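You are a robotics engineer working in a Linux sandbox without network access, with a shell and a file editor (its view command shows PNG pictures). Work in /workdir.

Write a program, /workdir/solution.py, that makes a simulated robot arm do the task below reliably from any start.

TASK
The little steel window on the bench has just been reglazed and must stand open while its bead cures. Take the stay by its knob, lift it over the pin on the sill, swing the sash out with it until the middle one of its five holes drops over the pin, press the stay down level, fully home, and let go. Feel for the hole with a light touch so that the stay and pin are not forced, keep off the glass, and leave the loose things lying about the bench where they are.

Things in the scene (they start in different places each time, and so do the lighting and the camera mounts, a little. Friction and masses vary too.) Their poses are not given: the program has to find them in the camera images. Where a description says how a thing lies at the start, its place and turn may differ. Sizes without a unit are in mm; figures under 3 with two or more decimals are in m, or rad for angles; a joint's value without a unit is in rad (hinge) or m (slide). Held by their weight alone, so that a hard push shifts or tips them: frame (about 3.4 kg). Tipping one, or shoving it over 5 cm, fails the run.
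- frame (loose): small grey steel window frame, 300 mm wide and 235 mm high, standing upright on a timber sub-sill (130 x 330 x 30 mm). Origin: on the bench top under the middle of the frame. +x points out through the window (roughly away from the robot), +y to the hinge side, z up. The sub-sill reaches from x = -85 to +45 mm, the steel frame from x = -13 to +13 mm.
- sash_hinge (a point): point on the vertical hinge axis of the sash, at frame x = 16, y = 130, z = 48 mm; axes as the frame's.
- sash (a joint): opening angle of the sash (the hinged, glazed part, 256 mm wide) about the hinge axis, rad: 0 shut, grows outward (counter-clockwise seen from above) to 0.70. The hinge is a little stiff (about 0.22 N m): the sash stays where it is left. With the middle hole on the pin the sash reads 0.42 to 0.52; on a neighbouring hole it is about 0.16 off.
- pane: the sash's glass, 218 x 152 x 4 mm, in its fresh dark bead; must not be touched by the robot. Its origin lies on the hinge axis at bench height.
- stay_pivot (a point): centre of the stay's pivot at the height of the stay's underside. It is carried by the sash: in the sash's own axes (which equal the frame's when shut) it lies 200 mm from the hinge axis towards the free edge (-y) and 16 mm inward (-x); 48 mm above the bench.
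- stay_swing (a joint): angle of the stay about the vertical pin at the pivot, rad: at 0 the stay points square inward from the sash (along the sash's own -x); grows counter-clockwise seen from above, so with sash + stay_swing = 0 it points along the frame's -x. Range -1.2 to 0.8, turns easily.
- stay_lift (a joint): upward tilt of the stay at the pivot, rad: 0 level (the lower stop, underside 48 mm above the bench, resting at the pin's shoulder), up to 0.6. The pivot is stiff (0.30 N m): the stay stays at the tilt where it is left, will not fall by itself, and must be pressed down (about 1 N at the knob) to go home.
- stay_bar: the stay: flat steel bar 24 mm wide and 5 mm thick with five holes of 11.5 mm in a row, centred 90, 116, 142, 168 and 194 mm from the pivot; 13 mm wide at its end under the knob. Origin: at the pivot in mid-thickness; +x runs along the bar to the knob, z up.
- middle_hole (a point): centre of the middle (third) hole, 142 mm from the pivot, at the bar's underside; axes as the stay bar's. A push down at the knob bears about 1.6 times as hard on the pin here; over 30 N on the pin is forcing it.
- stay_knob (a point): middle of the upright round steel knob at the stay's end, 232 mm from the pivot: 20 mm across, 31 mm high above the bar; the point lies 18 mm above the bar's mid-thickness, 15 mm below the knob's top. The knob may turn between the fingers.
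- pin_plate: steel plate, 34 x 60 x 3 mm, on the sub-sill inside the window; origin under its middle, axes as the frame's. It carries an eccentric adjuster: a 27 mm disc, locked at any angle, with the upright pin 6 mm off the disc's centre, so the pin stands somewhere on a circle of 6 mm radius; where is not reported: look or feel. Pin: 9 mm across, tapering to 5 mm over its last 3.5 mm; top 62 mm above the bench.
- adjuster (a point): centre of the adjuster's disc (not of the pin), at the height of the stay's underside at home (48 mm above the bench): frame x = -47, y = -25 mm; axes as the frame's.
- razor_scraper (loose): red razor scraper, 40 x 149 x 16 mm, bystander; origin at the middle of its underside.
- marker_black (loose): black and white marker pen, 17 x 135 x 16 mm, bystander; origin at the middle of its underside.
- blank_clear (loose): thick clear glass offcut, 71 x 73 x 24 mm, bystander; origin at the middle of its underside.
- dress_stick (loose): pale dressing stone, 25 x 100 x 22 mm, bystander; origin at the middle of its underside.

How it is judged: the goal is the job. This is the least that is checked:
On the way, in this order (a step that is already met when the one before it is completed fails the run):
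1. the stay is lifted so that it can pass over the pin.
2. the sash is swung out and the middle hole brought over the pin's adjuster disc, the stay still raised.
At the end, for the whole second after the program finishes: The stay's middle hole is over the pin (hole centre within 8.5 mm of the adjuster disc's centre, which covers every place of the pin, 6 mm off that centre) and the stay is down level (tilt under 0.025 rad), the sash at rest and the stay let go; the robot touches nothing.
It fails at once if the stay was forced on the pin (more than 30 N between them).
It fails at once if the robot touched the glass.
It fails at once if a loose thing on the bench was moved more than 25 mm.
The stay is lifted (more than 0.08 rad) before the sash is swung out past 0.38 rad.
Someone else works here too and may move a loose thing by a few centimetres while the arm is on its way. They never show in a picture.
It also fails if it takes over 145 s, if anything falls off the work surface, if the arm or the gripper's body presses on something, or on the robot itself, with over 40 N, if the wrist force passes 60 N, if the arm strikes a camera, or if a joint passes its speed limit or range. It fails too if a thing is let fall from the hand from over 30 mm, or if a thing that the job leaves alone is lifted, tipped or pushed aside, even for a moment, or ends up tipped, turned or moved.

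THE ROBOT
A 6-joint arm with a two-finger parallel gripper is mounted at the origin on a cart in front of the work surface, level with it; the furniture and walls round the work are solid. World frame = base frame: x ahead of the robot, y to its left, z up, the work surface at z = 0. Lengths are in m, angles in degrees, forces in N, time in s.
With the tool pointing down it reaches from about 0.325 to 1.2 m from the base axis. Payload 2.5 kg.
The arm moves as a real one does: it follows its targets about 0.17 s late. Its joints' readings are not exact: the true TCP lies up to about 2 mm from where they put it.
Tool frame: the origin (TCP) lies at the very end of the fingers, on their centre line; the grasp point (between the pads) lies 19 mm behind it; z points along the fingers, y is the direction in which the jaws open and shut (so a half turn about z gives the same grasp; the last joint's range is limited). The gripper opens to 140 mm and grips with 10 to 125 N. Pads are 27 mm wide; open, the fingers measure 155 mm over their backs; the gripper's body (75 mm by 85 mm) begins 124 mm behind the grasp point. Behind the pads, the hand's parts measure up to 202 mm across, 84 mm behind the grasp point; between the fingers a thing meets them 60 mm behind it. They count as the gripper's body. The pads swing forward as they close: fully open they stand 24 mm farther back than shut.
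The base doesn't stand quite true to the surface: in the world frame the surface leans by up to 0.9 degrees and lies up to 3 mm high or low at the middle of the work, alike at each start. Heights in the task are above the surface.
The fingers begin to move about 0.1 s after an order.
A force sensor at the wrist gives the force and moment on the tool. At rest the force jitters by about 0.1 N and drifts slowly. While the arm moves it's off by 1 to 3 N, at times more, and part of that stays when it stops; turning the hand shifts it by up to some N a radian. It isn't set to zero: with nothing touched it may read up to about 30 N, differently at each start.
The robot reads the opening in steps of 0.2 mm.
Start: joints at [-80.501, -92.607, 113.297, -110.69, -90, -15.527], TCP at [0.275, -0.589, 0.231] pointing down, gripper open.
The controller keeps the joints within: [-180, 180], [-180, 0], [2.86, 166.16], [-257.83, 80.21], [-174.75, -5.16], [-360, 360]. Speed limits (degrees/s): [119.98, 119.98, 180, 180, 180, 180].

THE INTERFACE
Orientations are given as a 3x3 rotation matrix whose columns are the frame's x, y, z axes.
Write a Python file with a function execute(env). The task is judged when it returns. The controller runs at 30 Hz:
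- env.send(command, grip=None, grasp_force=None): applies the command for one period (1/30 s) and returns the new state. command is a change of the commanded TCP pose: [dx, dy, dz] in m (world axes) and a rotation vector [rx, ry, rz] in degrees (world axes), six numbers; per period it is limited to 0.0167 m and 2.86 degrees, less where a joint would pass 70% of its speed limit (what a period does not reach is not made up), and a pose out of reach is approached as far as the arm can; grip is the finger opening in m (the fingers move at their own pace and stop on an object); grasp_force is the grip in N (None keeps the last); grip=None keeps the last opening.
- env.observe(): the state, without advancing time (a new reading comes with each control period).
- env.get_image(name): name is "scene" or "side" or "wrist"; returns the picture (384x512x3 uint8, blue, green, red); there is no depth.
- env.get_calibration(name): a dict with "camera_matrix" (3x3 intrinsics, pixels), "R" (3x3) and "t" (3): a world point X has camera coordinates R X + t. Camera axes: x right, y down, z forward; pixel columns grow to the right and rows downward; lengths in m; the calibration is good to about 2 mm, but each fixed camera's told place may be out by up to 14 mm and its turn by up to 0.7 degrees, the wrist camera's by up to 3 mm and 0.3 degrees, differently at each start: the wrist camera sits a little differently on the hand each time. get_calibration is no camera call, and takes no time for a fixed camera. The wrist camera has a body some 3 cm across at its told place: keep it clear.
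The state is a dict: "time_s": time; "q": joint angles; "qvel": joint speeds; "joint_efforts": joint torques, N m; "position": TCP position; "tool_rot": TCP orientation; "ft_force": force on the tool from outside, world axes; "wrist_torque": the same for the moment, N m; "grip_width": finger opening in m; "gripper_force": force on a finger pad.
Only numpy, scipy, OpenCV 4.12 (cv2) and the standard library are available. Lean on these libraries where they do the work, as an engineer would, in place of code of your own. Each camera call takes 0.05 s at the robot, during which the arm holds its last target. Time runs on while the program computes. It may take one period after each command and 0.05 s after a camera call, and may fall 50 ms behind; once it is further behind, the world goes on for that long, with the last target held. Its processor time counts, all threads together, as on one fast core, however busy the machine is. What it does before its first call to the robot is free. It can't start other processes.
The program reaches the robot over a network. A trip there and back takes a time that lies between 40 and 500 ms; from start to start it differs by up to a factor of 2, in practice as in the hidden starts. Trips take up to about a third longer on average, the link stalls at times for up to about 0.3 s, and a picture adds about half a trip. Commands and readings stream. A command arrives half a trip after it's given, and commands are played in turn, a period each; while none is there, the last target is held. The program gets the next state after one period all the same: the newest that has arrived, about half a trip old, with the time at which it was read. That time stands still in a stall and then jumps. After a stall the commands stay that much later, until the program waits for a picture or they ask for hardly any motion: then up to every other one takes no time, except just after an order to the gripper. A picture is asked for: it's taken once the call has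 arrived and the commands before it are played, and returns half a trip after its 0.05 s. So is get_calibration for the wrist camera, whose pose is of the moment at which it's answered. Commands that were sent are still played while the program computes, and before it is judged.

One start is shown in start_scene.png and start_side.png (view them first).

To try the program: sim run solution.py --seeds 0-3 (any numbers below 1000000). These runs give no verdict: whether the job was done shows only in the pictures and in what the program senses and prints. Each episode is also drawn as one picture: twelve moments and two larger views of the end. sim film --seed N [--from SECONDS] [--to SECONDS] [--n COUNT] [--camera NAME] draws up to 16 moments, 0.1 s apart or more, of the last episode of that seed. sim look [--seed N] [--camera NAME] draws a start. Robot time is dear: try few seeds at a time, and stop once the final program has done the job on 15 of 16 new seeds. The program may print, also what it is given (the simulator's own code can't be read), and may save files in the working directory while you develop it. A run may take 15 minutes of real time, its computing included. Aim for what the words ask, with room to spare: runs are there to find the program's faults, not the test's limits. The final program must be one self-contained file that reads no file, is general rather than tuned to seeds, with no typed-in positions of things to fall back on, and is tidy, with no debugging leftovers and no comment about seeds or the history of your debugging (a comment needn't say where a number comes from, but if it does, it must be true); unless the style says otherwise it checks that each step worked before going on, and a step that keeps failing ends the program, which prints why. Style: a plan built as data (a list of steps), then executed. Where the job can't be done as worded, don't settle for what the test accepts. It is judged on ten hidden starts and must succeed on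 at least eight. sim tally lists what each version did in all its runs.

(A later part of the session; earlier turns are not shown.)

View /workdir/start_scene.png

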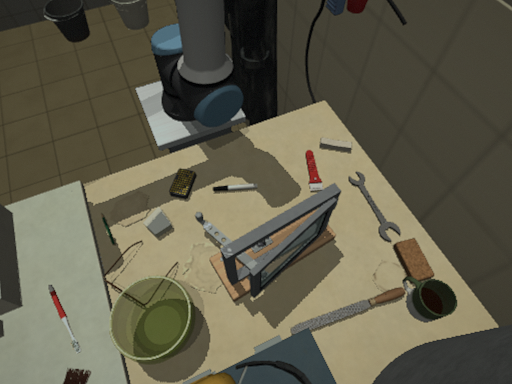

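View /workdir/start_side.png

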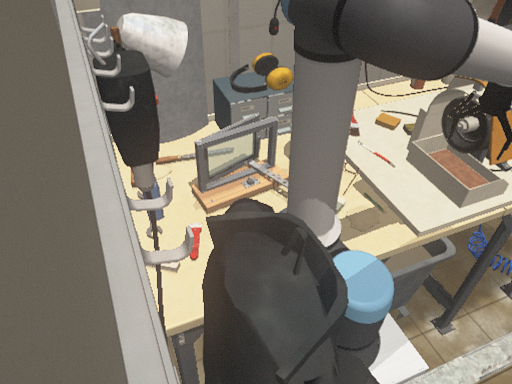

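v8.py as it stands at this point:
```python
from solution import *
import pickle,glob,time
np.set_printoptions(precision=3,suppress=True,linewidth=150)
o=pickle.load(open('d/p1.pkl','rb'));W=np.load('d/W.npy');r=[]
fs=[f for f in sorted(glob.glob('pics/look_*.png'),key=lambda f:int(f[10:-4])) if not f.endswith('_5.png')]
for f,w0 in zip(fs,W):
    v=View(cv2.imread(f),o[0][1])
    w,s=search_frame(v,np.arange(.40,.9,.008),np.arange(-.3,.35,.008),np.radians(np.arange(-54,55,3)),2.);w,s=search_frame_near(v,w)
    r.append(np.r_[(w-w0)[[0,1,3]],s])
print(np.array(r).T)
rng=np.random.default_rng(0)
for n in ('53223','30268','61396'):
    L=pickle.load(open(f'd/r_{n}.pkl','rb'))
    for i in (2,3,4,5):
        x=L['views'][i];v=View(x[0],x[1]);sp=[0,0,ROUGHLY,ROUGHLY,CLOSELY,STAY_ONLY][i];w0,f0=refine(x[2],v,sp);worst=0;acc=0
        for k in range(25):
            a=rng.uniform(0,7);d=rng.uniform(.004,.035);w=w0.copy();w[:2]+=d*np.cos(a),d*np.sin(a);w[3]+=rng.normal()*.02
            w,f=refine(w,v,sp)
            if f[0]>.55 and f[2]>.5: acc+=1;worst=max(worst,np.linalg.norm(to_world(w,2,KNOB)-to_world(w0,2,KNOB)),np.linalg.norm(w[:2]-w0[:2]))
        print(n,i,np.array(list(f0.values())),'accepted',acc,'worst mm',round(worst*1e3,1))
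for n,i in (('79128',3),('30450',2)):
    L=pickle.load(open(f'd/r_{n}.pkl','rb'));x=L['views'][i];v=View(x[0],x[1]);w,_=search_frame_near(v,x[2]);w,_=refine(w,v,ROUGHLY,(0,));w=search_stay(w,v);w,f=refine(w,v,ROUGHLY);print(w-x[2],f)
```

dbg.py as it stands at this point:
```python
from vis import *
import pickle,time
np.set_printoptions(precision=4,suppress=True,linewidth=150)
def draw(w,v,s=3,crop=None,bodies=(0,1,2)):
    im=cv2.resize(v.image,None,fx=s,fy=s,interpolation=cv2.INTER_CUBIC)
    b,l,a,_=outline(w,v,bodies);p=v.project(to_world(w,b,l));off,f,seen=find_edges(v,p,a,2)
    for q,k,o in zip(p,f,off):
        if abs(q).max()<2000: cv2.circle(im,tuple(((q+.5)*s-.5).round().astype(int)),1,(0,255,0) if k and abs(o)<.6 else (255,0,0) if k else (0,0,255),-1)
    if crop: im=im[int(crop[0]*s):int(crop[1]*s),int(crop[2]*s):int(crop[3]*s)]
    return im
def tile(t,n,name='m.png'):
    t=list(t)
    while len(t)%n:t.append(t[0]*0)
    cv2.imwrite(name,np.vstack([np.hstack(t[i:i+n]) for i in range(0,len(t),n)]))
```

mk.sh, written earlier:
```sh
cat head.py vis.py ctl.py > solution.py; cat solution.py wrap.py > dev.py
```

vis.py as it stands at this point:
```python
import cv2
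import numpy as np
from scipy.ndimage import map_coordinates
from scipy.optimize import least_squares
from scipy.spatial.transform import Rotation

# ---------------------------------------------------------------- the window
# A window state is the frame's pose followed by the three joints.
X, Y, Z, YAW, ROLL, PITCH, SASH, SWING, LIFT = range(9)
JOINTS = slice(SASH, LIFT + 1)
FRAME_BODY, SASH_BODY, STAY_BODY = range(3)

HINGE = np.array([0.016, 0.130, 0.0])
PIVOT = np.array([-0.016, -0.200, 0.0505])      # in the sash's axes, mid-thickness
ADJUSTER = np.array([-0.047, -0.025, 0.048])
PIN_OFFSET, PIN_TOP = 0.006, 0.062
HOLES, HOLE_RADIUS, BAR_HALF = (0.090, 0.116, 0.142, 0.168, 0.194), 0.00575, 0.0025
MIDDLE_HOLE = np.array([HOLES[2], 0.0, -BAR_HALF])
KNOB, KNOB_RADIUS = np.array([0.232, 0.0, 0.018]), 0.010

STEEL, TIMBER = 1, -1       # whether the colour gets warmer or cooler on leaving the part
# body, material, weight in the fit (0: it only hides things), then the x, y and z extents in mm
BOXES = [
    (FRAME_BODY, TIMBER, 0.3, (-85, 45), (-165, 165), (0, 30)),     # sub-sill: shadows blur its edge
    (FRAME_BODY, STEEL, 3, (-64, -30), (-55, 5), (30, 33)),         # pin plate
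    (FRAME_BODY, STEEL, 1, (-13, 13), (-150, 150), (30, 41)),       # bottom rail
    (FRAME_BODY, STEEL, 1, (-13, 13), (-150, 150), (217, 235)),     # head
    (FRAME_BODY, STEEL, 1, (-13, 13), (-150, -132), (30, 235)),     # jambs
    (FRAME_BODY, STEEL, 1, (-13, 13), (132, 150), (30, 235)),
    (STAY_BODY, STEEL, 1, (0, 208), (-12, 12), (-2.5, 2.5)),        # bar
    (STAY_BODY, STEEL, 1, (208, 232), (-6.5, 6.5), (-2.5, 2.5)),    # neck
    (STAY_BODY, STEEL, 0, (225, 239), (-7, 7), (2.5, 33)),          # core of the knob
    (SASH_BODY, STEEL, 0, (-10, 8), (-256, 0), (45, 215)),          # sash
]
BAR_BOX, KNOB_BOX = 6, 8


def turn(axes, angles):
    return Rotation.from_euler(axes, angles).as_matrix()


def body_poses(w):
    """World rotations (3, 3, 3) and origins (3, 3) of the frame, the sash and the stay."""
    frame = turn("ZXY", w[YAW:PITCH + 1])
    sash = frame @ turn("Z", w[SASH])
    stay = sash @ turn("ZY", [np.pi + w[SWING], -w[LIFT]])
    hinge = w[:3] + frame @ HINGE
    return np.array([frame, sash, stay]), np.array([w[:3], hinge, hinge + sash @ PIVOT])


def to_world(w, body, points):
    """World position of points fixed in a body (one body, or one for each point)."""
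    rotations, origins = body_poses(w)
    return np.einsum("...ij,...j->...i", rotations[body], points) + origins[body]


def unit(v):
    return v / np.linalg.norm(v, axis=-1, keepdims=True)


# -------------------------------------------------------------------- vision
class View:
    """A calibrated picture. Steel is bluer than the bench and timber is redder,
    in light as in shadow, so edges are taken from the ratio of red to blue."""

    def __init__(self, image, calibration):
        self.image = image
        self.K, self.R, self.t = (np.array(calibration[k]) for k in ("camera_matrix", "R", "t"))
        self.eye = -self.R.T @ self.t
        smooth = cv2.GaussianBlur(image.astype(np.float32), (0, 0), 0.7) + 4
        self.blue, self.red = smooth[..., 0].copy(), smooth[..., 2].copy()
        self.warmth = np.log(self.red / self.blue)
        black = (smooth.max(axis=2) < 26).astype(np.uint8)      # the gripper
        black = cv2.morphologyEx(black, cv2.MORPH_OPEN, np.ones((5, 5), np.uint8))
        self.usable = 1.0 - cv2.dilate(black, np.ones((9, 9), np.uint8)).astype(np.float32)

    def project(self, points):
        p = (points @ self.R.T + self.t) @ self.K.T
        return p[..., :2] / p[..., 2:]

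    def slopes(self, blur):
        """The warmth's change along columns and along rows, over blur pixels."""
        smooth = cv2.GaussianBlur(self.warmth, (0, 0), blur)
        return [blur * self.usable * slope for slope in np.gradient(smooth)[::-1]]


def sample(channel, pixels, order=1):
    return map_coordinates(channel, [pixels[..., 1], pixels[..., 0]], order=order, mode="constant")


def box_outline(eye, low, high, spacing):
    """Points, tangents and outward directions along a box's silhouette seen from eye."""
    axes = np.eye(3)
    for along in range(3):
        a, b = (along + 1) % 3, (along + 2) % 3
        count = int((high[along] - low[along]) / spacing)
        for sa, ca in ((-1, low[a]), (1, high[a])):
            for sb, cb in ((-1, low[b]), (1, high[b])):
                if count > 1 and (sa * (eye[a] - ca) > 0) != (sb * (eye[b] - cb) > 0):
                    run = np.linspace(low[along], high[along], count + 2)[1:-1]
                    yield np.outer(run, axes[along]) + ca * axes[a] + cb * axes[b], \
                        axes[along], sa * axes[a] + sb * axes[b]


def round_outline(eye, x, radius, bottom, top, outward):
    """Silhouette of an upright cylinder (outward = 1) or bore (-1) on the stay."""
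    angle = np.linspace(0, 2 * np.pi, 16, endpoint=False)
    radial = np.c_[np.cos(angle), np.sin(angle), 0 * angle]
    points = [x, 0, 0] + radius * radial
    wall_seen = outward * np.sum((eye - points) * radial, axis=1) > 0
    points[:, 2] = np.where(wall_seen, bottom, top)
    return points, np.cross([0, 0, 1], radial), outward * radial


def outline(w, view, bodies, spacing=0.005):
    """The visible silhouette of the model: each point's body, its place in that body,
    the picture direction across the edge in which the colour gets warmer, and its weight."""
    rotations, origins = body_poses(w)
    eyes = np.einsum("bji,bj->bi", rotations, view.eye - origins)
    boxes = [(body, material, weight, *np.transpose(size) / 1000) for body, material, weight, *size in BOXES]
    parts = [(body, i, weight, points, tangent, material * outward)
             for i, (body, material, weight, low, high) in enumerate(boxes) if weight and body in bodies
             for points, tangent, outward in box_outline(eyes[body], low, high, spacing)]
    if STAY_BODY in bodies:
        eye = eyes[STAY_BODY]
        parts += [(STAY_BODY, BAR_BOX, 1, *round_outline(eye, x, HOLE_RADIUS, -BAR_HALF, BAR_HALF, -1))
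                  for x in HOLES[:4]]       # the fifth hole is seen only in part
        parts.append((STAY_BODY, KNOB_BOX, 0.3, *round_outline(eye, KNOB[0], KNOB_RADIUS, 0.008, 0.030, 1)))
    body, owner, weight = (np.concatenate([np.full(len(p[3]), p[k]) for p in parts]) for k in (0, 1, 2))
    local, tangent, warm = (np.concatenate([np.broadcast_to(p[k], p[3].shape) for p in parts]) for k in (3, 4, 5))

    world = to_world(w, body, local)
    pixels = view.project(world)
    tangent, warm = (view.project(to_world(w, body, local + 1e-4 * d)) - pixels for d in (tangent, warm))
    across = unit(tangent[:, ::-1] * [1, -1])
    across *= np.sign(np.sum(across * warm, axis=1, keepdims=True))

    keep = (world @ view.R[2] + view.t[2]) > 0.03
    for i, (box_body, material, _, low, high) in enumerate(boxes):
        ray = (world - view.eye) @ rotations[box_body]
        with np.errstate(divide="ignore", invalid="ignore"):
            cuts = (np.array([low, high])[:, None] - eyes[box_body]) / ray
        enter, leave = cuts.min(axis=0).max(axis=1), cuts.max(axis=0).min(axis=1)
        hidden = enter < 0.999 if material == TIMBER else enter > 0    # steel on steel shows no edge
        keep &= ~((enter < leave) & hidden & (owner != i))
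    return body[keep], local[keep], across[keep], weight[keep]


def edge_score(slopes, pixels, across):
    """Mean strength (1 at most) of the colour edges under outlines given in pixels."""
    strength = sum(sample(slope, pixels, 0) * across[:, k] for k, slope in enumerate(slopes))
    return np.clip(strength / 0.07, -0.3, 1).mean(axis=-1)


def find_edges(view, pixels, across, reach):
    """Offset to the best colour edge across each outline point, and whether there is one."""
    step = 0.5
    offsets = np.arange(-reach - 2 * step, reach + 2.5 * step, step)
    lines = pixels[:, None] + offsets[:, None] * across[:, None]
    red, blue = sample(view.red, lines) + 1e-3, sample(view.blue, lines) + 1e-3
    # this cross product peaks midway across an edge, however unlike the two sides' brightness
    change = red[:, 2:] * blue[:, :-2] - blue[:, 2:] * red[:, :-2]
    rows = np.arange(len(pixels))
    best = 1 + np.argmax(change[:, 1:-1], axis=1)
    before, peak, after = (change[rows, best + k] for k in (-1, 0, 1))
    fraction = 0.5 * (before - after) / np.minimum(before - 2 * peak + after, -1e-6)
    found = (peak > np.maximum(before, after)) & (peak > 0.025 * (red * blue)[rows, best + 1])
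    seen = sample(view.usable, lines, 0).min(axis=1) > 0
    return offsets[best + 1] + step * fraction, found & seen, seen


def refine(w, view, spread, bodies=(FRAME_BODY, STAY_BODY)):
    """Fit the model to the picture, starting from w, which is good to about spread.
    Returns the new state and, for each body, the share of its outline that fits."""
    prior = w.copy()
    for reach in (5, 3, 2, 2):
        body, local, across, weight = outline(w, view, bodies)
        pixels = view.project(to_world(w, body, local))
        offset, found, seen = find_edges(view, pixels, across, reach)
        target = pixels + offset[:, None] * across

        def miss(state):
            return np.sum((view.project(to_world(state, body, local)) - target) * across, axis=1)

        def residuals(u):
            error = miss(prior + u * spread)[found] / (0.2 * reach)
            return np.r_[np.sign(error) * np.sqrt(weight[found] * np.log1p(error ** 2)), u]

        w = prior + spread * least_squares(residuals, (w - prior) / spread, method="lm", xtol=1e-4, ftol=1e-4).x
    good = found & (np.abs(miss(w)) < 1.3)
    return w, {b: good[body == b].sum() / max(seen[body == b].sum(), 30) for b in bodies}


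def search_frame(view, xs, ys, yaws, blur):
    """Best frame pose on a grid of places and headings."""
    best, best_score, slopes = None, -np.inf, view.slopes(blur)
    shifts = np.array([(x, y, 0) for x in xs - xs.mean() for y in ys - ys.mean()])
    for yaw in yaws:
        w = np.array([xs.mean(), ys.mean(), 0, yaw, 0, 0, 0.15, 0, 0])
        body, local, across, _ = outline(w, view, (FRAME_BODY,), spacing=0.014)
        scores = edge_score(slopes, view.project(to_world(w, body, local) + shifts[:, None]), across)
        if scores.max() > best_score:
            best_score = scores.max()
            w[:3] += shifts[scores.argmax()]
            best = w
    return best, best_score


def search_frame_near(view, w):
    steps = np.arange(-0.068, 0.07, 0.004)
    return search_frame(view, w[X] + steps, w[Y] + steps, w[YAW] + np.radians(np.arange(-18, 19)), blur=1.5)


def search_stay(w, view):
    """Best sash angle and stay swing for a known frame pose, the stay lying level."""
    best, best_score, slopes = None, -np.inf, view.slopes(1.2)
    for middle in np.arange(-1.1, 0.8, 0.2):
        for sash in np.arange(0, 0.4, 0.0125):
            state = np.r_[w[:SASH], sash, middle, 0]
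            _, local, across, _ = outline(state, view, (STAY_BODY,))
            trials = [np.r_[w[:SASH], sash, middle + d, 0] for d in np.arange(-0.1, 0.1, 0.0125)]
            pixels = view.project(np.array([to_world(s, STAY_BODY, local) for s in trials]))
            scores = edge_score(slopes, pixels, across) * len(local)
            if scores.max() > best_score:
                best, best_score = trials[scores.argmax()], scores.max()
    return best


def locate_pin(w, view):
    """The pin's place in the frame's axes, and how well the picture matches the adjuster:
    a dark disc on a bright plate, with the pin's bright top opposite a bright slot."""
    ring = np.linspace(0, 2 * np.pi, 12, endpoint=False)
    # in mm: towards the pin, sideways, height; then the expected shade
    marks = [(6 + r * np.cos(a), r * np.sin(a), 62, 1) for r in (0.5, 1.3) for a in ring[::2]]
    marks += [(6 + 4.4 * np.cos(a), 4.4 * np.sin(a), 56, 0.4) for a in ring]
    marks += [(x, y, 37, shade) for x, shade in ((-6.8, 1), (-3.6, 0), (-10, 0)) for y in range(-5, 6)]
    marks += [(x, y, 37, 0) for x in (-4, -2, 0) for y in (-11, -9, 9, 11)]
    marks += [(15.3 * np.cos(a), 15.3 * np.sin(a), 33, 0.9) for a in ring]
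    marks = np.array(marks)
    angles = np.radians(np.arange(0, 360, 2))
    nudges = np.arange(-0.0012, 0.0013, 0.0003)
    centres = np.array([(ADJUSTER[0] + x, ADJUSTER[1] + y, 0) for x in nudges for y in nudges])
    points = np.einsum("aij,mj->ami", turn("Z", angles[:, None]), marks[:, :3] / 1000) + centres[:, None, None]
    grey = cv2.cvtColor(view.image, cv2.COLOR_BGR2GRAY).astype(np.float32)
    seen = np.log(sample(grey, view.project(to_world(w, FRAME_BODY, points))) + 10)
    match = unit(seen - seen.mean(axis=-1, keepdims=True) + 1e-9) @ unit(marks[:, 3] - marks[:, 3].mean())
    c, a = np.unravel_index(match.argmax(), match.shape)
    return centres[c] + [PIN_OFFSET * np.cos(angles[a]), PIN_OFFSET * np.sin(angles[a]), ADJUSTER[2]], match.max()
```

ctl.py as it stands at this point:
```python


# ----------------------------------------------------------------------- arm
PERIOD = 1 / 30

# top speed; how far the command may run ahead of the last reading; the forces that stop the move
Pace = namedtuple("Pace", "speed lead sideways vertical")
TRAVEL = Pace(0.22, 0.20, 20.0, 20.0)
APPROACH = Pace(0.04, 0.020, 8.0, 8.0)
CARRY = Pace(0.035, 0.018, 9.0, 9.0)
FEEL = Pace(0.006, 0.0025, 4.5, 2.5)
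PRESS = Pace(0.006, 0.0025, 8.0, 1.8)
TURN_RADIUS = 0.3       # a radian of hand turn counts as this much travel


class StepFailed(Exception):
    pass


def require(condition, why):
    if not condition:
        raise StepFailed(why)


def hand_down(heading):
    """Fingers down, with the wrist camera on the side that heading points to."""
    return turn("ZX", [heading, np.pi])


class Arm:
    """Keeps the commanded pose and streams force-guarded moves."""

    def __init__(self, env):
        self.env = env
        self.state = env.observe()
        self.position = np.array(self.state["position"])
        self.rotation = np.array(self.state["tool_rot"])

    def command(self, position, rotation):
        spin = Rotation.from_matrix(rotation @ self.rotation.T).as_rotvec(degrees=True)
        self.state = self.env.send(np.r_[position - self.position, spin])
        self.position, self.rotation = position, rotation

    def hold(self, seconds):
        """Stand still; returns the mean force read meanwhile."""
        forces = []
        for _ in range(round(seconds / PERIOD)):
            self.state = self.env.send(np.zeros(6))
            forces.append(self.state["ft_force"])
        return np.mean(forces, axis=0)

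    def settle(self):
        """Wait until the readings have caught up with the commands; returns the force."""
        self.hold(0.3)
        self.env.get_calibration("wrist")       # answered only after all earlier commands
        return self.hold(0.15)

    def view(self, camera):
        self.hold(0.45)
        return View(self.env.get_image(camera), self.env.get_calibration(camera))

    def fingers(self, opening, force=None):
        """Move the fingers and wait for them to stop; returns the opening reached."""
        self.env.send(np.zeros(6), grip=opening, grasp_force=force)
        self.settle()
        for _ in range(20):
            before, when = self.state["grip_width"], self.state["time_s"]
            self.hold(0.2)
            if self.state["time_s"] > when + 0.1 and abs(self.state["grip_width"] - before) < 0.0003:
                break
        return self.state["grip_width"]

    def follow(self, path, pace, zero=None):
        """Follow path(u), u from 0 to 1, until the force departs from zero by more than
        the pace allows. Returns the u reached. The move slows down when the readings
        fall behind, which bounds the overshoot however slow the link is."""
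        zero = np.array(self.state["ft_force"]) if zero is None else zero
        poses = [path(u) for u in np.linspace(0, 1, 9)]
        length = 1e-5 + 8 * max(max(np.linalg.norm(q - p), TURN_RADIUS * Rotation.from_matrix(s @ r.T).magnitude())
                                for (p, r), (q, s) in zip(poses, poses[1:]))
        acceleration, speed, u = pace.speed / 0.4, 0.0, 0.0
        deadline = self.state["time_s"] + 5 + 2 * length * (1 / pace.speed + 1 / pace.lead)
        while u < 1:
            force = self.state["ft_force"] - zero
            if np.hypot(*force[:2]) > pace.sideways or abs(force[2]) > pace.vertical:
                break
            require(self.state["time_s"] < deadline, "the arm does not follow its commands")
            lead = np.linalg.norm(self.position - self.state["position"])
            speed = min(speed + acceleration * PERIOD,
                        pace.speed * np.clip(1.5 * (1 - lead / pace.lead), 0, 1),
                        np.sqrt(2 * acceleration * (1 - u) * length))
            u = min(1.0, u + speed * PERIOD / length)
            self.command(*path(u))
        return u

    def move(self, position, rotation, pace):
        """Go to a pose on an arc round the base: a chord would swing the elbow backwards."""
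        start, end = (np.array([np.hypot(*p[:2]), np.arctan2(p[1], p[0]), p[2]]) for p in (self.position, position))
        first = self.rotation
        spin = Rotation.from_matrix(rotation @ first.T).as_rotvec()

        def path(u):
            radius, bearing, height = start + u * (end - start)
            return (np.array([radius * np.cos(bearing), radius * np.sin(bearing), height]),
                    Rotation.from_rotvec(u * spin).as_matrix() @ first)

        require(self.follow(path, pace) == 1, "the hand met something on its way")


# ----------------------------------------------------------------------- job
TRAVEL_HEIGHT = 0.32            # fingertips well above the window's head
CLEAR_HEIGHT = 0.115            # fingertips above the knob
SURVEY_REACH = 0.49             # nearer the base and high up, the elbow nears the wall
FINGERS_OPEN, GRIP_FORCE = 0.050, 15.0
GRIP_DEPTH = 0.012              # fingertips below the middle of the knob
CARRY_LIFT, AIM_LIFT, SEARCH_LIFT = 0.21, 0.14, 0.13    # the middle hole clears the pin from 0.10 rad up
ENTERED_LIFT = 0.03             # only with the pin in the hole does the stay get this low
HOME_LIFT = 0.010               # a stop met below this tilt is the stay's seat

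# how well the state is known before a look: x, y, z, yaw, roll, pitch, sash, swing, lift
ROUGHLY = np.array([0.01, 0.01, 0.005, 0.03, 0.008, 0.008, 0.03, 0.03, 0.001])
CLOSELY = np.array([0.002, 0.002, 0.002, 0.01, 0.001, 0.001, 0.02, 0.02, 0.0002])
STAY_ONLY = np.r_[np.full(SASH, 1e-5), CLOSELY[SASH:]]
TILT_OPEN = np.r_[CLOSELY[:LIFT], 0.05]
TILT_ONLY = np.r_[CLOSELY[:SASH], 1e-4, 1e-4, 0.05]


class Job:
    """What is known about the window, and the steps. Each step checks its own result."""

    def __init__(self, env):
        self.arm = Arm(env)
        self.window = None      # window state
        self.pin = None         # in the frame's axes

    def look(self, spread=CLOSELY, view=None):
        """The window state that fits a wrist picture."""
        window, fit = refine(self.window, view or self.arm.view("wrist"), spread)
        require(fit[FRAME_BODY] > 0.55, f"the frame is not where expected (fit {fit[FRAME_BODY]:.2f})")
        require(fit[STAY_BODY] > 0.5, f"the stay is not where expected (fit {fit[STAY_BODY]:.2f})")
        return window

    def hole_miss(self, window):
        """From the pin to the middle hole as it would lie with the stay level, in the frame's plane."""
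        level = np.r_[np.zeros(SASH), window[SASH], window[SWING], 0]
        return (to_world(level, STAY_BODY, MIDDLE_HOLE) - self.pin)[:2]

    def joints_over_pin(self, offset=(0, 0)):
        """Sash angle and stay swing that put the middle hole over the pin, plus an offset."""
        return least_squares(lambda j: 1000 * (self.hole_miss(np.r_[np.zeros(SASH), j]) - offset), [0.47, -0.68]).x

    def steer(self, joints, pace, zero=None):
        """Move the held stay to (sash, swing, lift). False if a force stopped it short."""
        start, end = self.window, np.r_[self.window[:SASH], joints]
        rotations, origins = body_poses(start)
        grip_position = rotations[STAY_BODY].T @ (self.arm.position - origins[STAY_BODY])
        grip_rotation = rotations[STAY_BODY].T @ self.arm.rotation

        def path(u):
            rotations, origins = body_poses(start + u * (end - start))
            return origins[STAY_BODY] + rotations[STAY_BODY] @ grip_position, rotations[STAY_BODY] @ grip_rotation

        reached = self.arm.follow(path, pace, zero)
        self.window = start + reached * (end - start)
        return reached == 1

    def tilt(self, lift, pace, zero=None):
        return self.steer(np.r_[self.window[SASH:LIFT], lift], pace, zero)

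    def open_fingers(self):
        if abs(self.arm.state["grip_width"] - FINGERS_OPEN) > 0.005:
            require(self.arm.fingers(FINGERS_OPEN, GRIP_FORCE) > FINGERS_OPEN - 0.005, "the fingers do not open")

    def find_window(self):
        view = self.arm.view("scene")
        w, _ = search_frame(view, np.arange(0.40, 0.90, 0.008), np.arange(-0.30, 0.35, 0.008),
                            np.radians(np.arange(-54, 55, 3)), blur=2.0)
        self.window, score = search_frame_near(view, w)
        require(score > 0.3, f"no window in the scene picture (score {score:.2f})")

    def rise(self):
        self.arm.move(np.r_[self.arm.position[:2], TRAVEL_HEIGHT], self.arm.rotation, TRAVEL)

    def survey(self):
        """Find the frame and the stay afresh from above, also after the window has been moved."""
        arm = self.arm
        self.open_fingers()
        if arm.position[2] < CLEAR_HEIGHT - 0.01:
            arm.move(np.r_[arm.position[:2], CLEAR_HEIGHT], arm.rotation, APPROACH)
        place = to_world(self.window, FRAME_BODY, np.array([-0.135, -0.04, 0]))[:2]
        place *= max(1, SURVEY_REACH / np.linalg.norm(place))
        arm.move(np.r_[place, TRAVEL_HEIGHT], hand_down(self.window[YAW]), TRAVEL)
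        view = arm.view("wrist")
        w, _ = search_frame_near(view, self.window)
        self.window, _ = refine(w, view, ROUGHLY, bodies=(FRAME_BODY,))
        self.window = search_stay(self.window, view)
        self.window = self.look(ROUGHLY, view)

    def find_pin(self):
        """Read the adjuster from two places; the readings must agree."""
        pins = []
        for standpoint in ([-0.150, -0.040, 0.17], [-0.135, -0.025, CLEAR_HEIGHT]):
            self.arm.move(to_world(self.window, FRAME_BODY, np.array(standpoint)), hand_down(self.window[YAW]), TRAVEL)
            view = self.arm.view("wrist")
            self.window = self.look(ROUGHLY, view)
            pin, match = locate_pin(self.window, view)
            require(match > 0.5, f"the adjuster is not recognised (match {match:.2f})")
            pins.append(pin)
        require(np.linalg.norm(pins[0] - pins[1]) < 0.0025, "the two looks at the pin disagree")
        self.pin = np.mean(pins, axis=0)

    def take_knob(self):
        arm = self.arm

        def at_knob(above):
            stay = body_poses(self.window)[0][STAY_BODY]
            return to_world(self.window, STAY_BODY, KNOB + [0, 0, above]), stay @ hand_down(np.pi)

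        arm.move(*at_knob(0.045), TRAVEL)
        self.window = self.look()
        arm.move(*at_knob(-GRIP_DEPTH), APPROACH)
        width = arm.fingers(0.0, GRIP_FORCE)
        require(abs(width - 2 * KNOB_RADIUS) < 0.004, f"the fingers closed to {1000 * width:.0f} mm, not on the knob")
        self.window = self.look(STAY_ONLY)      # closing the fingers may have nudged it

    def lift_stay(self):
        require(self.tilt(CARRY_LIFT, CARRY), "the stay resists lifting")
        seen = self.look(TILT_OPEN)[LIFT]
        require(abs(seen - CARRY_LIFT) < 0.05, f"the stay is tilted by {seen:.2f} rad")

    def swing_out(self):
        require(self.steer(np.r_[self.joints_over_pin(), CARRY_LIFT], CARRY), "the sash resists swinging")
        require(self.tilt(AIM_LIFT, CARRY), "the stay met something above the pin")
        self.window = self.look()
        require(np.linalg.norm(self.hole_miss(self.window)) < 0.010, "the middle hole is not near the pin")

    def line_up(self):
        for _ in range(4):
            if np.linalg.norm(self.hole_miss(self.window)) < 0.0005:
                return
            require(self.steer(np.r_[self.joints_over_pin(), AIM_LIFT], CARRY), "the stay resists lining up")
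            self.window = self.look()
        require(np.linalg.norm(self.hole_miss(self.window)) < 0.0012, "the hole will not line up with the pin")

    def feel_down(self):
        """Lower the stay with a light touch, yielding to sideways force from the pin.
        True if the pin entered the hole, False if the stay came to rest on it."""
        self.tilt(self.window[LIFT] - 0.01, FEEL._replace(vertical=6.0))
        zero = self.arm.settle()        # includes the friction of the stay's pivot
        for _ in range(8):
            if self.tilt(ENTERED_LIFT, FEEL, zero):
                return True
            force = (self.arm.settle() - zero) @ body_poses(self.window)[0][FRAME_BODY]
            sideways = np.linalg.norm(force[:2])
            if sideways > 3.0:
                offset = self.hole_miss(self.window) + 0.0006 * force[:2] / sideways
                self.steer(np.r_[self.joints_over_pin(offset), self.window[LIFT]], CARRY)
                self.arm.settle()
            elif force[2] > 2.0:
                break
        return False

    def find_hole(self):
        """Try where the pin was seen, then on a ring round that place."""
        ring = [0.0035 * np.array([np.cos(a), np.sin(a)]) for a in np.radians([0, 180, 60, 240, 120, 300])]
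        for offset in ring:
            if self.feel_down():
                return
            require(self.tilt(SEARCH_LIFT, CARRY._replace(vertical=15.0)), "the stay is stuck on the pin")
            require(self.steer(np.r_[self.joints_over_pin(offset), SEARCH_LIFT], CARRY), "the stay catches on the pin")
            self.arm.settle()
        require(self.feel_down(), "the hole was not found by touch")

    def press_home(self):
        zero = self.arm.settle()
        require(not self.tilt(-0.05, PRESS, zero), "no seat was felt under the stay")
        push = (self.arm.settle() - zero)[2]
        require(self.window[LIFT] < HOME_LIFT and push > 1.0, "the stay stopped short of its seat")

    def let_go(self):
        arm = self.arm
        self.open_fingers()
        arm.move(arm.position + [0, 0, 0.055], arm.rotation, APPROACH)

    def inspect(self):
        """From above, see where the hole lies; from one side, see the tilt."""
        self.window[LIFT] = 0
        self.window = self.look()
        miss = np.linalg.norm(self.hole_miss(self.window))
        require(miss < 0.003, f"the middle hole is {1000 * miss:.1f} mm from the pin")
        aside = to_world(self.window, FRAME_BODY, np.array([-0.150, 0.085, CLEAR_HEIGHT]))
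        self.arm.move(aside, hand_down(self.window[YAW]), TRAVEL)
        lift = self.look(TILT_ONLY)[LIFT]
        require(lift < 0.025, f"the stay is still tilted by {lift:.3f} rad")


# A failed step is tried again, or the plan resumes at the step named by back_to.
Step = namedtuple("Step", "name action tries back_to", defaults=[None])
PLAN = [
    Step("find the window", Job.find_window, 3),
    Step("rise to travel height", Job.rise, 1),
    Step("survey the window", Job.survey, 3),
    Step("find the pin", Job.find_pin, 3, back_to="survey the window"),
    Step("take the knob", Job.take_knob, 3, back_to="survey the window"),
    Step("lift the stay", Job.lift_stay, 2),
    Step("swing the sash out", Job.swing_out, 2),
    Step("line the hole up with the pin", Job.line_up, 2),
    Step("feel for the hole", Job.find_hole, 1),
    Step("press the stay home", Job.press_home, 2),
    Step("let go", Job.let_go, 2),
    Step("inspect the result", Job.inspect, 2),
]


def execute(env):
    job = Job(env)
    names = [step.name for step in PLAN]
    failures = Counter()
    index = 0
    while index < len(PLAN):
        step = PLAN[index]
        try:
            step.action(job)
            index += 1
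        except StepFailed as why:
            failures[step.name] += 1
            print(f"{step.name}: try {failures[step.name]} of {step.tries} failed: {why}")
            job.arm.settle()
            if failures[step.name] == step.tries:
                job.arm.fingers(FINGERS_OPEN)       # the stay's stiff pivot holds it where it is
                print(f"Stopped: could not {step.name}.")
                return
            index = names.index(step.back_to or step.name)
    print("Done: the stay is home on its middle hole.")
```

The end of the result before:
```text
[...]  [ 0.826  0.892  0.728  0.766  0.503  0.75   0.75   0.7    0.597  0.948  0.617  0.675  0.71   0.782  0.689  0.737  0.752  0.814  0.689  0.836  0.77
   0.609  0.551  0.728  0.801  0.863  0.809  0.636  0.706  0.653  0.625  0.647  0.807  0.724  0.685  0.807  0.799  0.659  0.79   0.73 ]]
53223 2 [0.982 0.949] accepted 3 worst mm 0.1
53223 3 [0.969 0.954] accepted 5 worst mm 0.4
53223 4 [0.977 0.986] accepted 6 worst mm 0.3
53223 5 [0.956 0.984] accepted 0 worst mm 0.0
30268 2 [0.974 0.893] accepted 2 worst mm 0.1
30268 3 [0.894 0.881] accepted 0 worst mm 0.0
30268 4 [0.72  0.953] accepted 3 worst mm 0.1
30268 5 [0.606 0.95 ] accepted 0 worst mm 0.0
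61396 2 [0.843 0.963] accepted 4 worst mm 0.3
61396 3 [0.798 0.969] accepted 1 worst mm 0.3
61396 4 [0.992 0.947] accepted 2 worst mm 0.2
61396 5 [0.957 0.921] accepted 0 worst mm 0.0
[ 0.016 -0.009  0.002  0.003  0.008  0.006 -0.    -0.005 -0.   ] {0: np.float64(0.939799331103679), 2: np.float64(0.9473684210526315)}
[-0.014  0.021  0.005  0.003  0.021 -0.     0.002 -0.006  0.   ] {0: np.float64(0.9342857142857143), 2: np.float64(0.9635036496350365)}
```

```bash
cd /workdir; python3 - <<'E'
s=open('vis.py').read()
s=s.replace("{b: good[body == b].sum() / max(seen[body == b].sum(), 30) for b in bodies}","{b: weight[good & (body == b)].sum() / max(weight[seen & (body == b)].sum(), 30) for b in bodies}")
open('vis.py','w').write(s)
s=open('ctl.py').read().replace("fit[FRAME_BODY] > 0.55","fit[FRAME_BODY] > 0.5");open('ctl.py','w').write(s)
E
sh mk.sh; sed -i 's/f\[0\]>.55/f[0]>.5/; s/zip(fs,W)/zip(fs[:1],W)/' v8.py; python3 v8.py | tail -14
(cat dev.py; echo "OFF=[0,2.6,0]"; cat inj.py) > devA.py; (cat dev.py; echo "OFF=[-3.5,-3.5,0]"; cat inj.py) > devB.py
sim run devA.py --seeds 2; sim run devB.py --seeds 3
```

```text
53223 2 [0.99  0.956] accepted 3 worst mm 0.1
53223 3 [0.991 0.953] accepted 5 worst mm 0.4
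53223 4 [0.993 0.985] accepted 6 worst mm 0.3
53223 5 [0.985 0.984] accepted 0 worst mm 0.0
30268 2 [0.976 0.938] accepted 2 worst mm 0.1
30268 3 [0.9   0.911] accepted 0 worst mm 0.0
30268 4 [0.918 0.975] accepted 3 worst mm 0.1
30268 5 [0.667 0.963] accepted 0 worst mm 0.0
61396 2 [0.868 0.963] accepted 4 worst mm 0.3
61396 3 [0.845 0.969] accepted 1 worst mm 0.3
61396 4 [0.997 0.973] accepted 2 worst mm 0.2
61396 5 [0.982 0.937] accepted 0 worst mm 0.0
[ 0.016 -0.009  0.002  0.003  0.008  0.006 -0.    -0.005 -0.   ] {0: np.float64(0.9466800804828973), 2: np.float64(0.9646498980285519)}
[-0.014  0.021  0.005  0.003  0.021 -0.     0.002 -0.006  0.   ] {0: np.float64(0.949359720605355), 2: np.float64(0.9635036496350365)}
seed 2: ran (87.83 s, 6.9 s of it while the program computed)
  peaks (forces smoothed over 0.04 s; joint_speed as a share of its limit): {'wrist_N': 5.2, 'joint_speed': 0.28}; upsets: ['frame was moved 19 mm at 17.5 s']
  printed:
    trip 0.3
       0.8 find the windo [ 0.644   0.032   0.     -0.0698  0.15    0.      0.    ] [] 
       4.5 rise to travel [ 0.644   0.032   0.     -0.0698  0.15    0.      0.    ] [] 
      10.7 survey the win [ 0.6472  0.0191 -0.0075 -0.0813  0.1631  0.1457  0.0001] [0, [0.95, 0.0], [0.94, 0.98, 0.0]] 
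      17.6 find the pin   [ 0.6466  0.0191 -0.0057 -0.0775  0.1629  0.1407  0.0002] [[0.97, 0.96, 0.0], ('pin', [-49.5, -30.6], 0.94), [0.14, 0.16, 0.0]] 
    find the pin: try 1 of 3 failed: the frame is not where expected (fit 0.14)
      21.6 survey the win [ 0.664   0.0098 -0.0082 -0.0808  0.1627  0.1445  0.0001] [[0.94, 0.0], [0.98, 0.99, 0.0]] 
      28.2 find the pin   [ 0.6627  0.0105 -0.0046 -0.0743  0.1625  0.1378  0.0004] [[0.99, 0.97, 0.0], ('pin', [-49.2, -30.9], 0.94), [0.97, 0.95, 0.0], ('pin', [-49.2, -30.7], 0.93)] 
      36.3 take the knob  [ 0.6629  0.0102 -0.0037 -0.0699  0.1603  0.1384  0.0004] [[0.98, 0.98, 0.0], 0, [0.96, 0.98, 0.0]] 
      41.0 lift the stay  [ 0.6629  0.0102 -0.0037 -0.0699  0.1603  0.1384  0.21  ] [[1.0, 0.98, 0.2]] 
      51.9 swing the sash [ 0.6625  0.0112 -0.0047 -0.0736  0.4607 -0.6552  0.14  ] [[0.97, 0.97, 0.14]] [ 0.5 -0.6]
      53.8 line the hole  [ 0.6625  0.0113 -0.0048 -0.0737  0.4583 -0.6583  0.14  ] [[0.98, 0.99, 0.14]] [ 0.2 -0. ]
      70.1 feel for the h [ 0.6625  0.0113 -0.0048 -0.0737  0.4553 -0.6499  0.03  ] [(84.0, [1.0, -0.0, 0.1]), (71.7, [-1.4, -2.6, 3.9]), (71.7, [1.2, -1.5, 2.2]), (66.1, [-2.0, -3.9, 1.3]), (66.2, [0.4, -1.7, 0.3])] [-0.5 -1. ]
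      77.0 press the stay [ 0.6625  0.0113 -0.0048 -0.0737  0.4553 -0.6499 -0.0227] [(61.0, [0.1, -1.5, 0.7]), (48.8, [-0.5, -0.2, 3.0])] [-0.5 -1. ]
      80.8 let go         [ 0.6625  0.0113 -0.0048 -0.0737  0.4553 -0.6499 -0.0227] [0] [-0.5 -1. ]
      83.5 inspect        [ 0.6627  0.0111 -0.0052 -0.0737  0.4553 -0.6493  0.    ] [[0.91, 0.97, 0.0], [0.87, 0.99, 0.002]] [-0.6  1.5]
    Done: the stay is home on its middle hole.
    /workdir/d/r_95074.pkl
seed 2 drawn, picture: /workdir/pics/film_9_2.png
1 run
seed 3: ran (84.12 s, 7.93 s of it while the program computed)
  peaks (forces smoothed over 0.04 s; joint_speed as a share of its limit): {'wrist_N': 7.41, 'joint_speed': 0.24}; upsets: ['frame was moved 25 mm at 16.1 s']
  printed:
    trip 0.18
       0.7 find the windo [0.624 0.016 0.    0.192 0.15  0.    0.   ] [] 
       6.2 rise to travel [0.624 0.016 0.    0.192 0.15  0.    0.   ] [] 
      12.0 survey the win [ 0.6221  0.0166 -0.0066  0.1858  0.199   0.033   0.0001] [0, [0.9, 0.0], [0.93, 0.99, 0.0]] 
      16.6 find the pin   [ 0.6221  0.0166 -0.0066  0.1858  0.199   0.033   0.0001] [[0.25, 0.07, 0.0]] 
    find the pin: try 1 of 3 failed: the frame is not where expected (fit 0.25)
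      20.0 survey the win [ 0.6088  0.0389 -0.002   0.1926  0.1984  0.0242  0.    ] [[0.79, 0.0], [0.8, 0.98, 0.0]] 
      26.0 find the pin   [ 0.6082  0.0379 -0.003   0.1925  0.2     0.0247  0.0006] [[0.92, 0.96, 0.0], ('pin', [-41.4, -22.9], 0.98), [0.93, 0.96, 0.001], ('pin', [-41.7, -22.5], 0.99)] 
      33.7 take the knob  [ 0.6079  0.0382 -0.0022  0.1987  0.1967  0.0239  0.0006] [[0.99, 0.98, 0.001], 0, [0.99, 0.98, 0.001]] 
      38.0 lift the stay  [ 0.6079  0.0382 -0.0022  0.1987  0.1967  0.0239  0.21  ] [[1.0, 0.97, 0.208]] 
      47.0 swing the sash [ 0.6082  0.0379 -0.0027  0.1932  0.477  -0.6809  0.14  ] [[0.97, 0.94, 0.14]] [-0.4 -0.1]
      47.0 line the hole  [ 0.6082  0.0379 -0.0027  0.1932  0.477  -0.6809  0.14  ] [] [-0.4 -0.1]
      66.4 feel for the h [ 0.6082  0.0379 -0.0027  0.1932  0.4838 -0.6969  0.03  ] [(85.7, [-0.5, -0.3, 0.8]), (77.1, [0.5, 3.0, 2.9]), (77.1, [-0.3, 1.5, 2.0]), (73.7, [2.1, 4.8, 5.6]), (73.7, [2.5, 2.7, 1.3]), (71.6, [3.4, 4.4, 1.1]), (71.6, [1.3, 2.6, 1.0]), (67.4, [2.3, 3.7, 1.1]), (67.4, [0.3, 1.4, 1.0])] [1.1 1.7]
      73.8 press the stay [ 0.6082  0.0379 -0.0027  0.1932  0.4838 -0.6969 -0.0239] [(62.7, [0.7, 1.2, 0.9]), (50.2, [-0.4, 0.5, 3.2])] [1.1 1.7]
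      77.5 let go         [ 0.6082  0.0379 -0.0027  0.1932  0.4838 -0.6969 -0.0239] [0] [1.1 1.7]
      80.1 inspect        [ 0.6082  0.038  -0.0035  0.1953  0.4854 -0.7021  0.    ] [[0.97, 0.97, 0.0], [0.92, 0.97, 0.003]] [-2.  -1.1]
    Done: the stay is home on its middle hole.
    /workdir/d/r_33288.pkl
seed 3 drawn, picture: /workdir/pics/film_10_3.png
1 run
```

```bash
cd /workdir; python3 - <<'E'
s=open('ctl.py').read()
s=s.replace('''        deadline = self.state["time_s"] + 5 + 2 * length * (1 / pace.speed + 1 / pace.lead)
''','''        time_left = 5 + 2 * length * (1 / pace.speed + 1 / pace.lead)
''').replace('''            require(self.state["time_s"] < deadline, "the arm does not follow its commands")
''','''            time_left -= PERIOD
            require(time_left > 0, "the arm does not follow its commands")
''')
open('ctl.py','w').write(s)
E
sh mk.sh; (cat dev.py; echo "OFF=[7.5,-1.5,0]"; cat inj.py) > devB.py; sim run devB.py --seeds 13
```

```text
seed 13: ran (67.54 s, 6.0 s of it while the program computed)
  peaks (forces smoothed over 0.04 s; joint_speed as a share of its limit): {'wrist_N': 13.28, 'joint_speed': 0.29}; upsets: ['frame was moved 32 mm at 15.3 s']
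  printed:
    trip 0.17
       0.6 find the windo [0.568  0.148  0.     0.3491 0.15   0.     0.    ] [] 
       5.2 rise to travel [0.568  0.148  0.     0.3491 0.15   0.     0.    ] [] 
      11.9 survey the win [ 0.5752  0.1425 -0.0013  0.3542  0.0911  0.1876  0.    ] [0, [0.94, 0.0], [0.95, 0.94, 0.0]] 
      15.6 find the pin   [ 0.5752  0.1425 -0.0013  0.3542  0.0911  0.1876  0.    ] [[0.04, 0.24, -0.0]] 
    find the pin: try 1 of 3 failed: the frame is not where expected (fit 0.04)
      19.0 survey the win [ 0.5577  0.1159 -0.0018  0.3548  0.0892  0.1909 -0.0001] [[0.92, 0.0], [0.96, 0.9, -0.0]] 
      25.3 find the pin   [ 0.5567  0.1151 -0.0022  0.3527  0.0907  0.1903  0.0001] [[0.96, 0.95, 0.0], ('pin', [-42.5, -21.0], 0.76), [0.93, 0.92, 0.0], ('pin', [-41.9, -21.8], 0.82)] 
      33.4 take the knob  [ 0.5571  0.1157 -0.0021  0.3561  0.0843  0.2033  0.0001] [[1.0, 0.98, 0.0], 0, [0.99, 0.98, 0.0]] 
      37.9 lift the stay  [ 0.5571  0.1157 -0.0021  0.3561  0.0843  0.2033  0.21  ] [[0.93, 0.97, 0.19]] 
      49.6 swing the sash [ 0.5564  0.1153 -0.0024  0.3555  0.5423 -0.7325  0.14  ] [[0.97, 0.93, 0.14]] [0.8 0.2]
      53.0 line the hole  [ 0.5564  0.1152 -0.0022  0.3553  0.5379 -0.7294  0.14  ] [[0.98, 0.95, 0.14], [0.98, 0.95, 0.14]] [ 0.1 -0. ]
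      62.4 feel for the h [ 0.5564  0.1152 -0.0022  0.3553  0.5439 -0.7325  0.13  ] [(85.5, [1.1, 0.4, 0.2]), (77.6, [-3.0, 0.8, 12.9]), (77.6, [1.5, 0.3, 10.0]), (77.6, [1.4, 0.0, 10.0])] [1.  0.1]
    feel for the hole: try 1 of 1 failed: the stay catches on the pin
    Stopped: could not feel for the hole.
    /workdir/d/r_77734.pkl
seed 13 drawn, picture: /workdir/pics/film_11_13.png
1 run
```

```bash
cd /workdir; cat > v9.py <<'E'
from dbg import *
import sys
L=pickle.load(open('d/r_77734.pkl','rb'));g=np.array(L['log']);i=[m for m in L['marks'] if m[0][:4]=='line'][0][1]
g=g[i:];f=g[:,7:10]-g[45,7:10];k=np.argmax(f[:,2]>1.5)
for j in range(k-15,k+45,3):print(round(g[j,0],2),(g[j,[3,6]]*1e3).round(2),f[j].round(1))
T=[]
for i in (5,6):
    x=L['views'][i];v=View(x[0],x[1]);pin,m=locate_pin(x[4],v);p=v.project(to_world(x[4],0,pin+[0,0,.014]));u0,v0=p.round().astype(int)-25
    im=cv2.resize(x[0][v0:v0+50,u0:u0+50],None,fx=10,fy=10,interpolation=cv2.INTER_CUBIC);cv2.circle(im,tuple(((p-[u0,v0]+.5)*10).astype(int)),3,(0,0,255),-1);T.append(im)
tile(T,2)
E
python3 v9.py
```

View /workdir/m.png

```text
58.38 [79.01 80.58] [-0.3  0.   0.4]
58.48 [78.76 80.31] [-0.4  0.   0.5]
58.58 [78.5  80.08] [-0.6 -0.1  0.3]
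58.68 [78.25 79.81] [-0.4  0.   0.3]
58.78 [78.01 79.59] [-0.7  0.   0.6]
58.86 [77.77 79.38] [-1.4  0.1  1.7]
58.99 [77.61 79.13] [-2.2  0.2  4.2]
59.09 [77.61 78.95] [-2.7  0.3  5.9]
59.19 [77.61 78.76] [-3.3  0.3  7.7]
59.67 [77.61 78.27] [-4.2  0.4 12.8]
59.74 [77.61 78.25] [-4.2  0.3 12.9]
59.84 [77.61 78.26] [-4.3  0.3 12.8]
59.96 [77.61 78.25] [-4.3  0.2 12.9]
60.02 [77.61 78.26] [-4.3  0.2 12.9]
60.12 [77.61 78.27] [-4.2  0.1 12.8]
60.27 [77.61 78.28] [-3.9  0.1 12.6]
60.77 [77.61 78.41] [ 0.3 -0.1  9.9]
60.84 [77.61 78.4 ] [ 0.3 -0.2  9.8]
60.94 [77.61 78.39] [ 0.2 -0.3  9.8]
61.04 [77.61 78.41] [ 0.3 -0.4  9.8]
```

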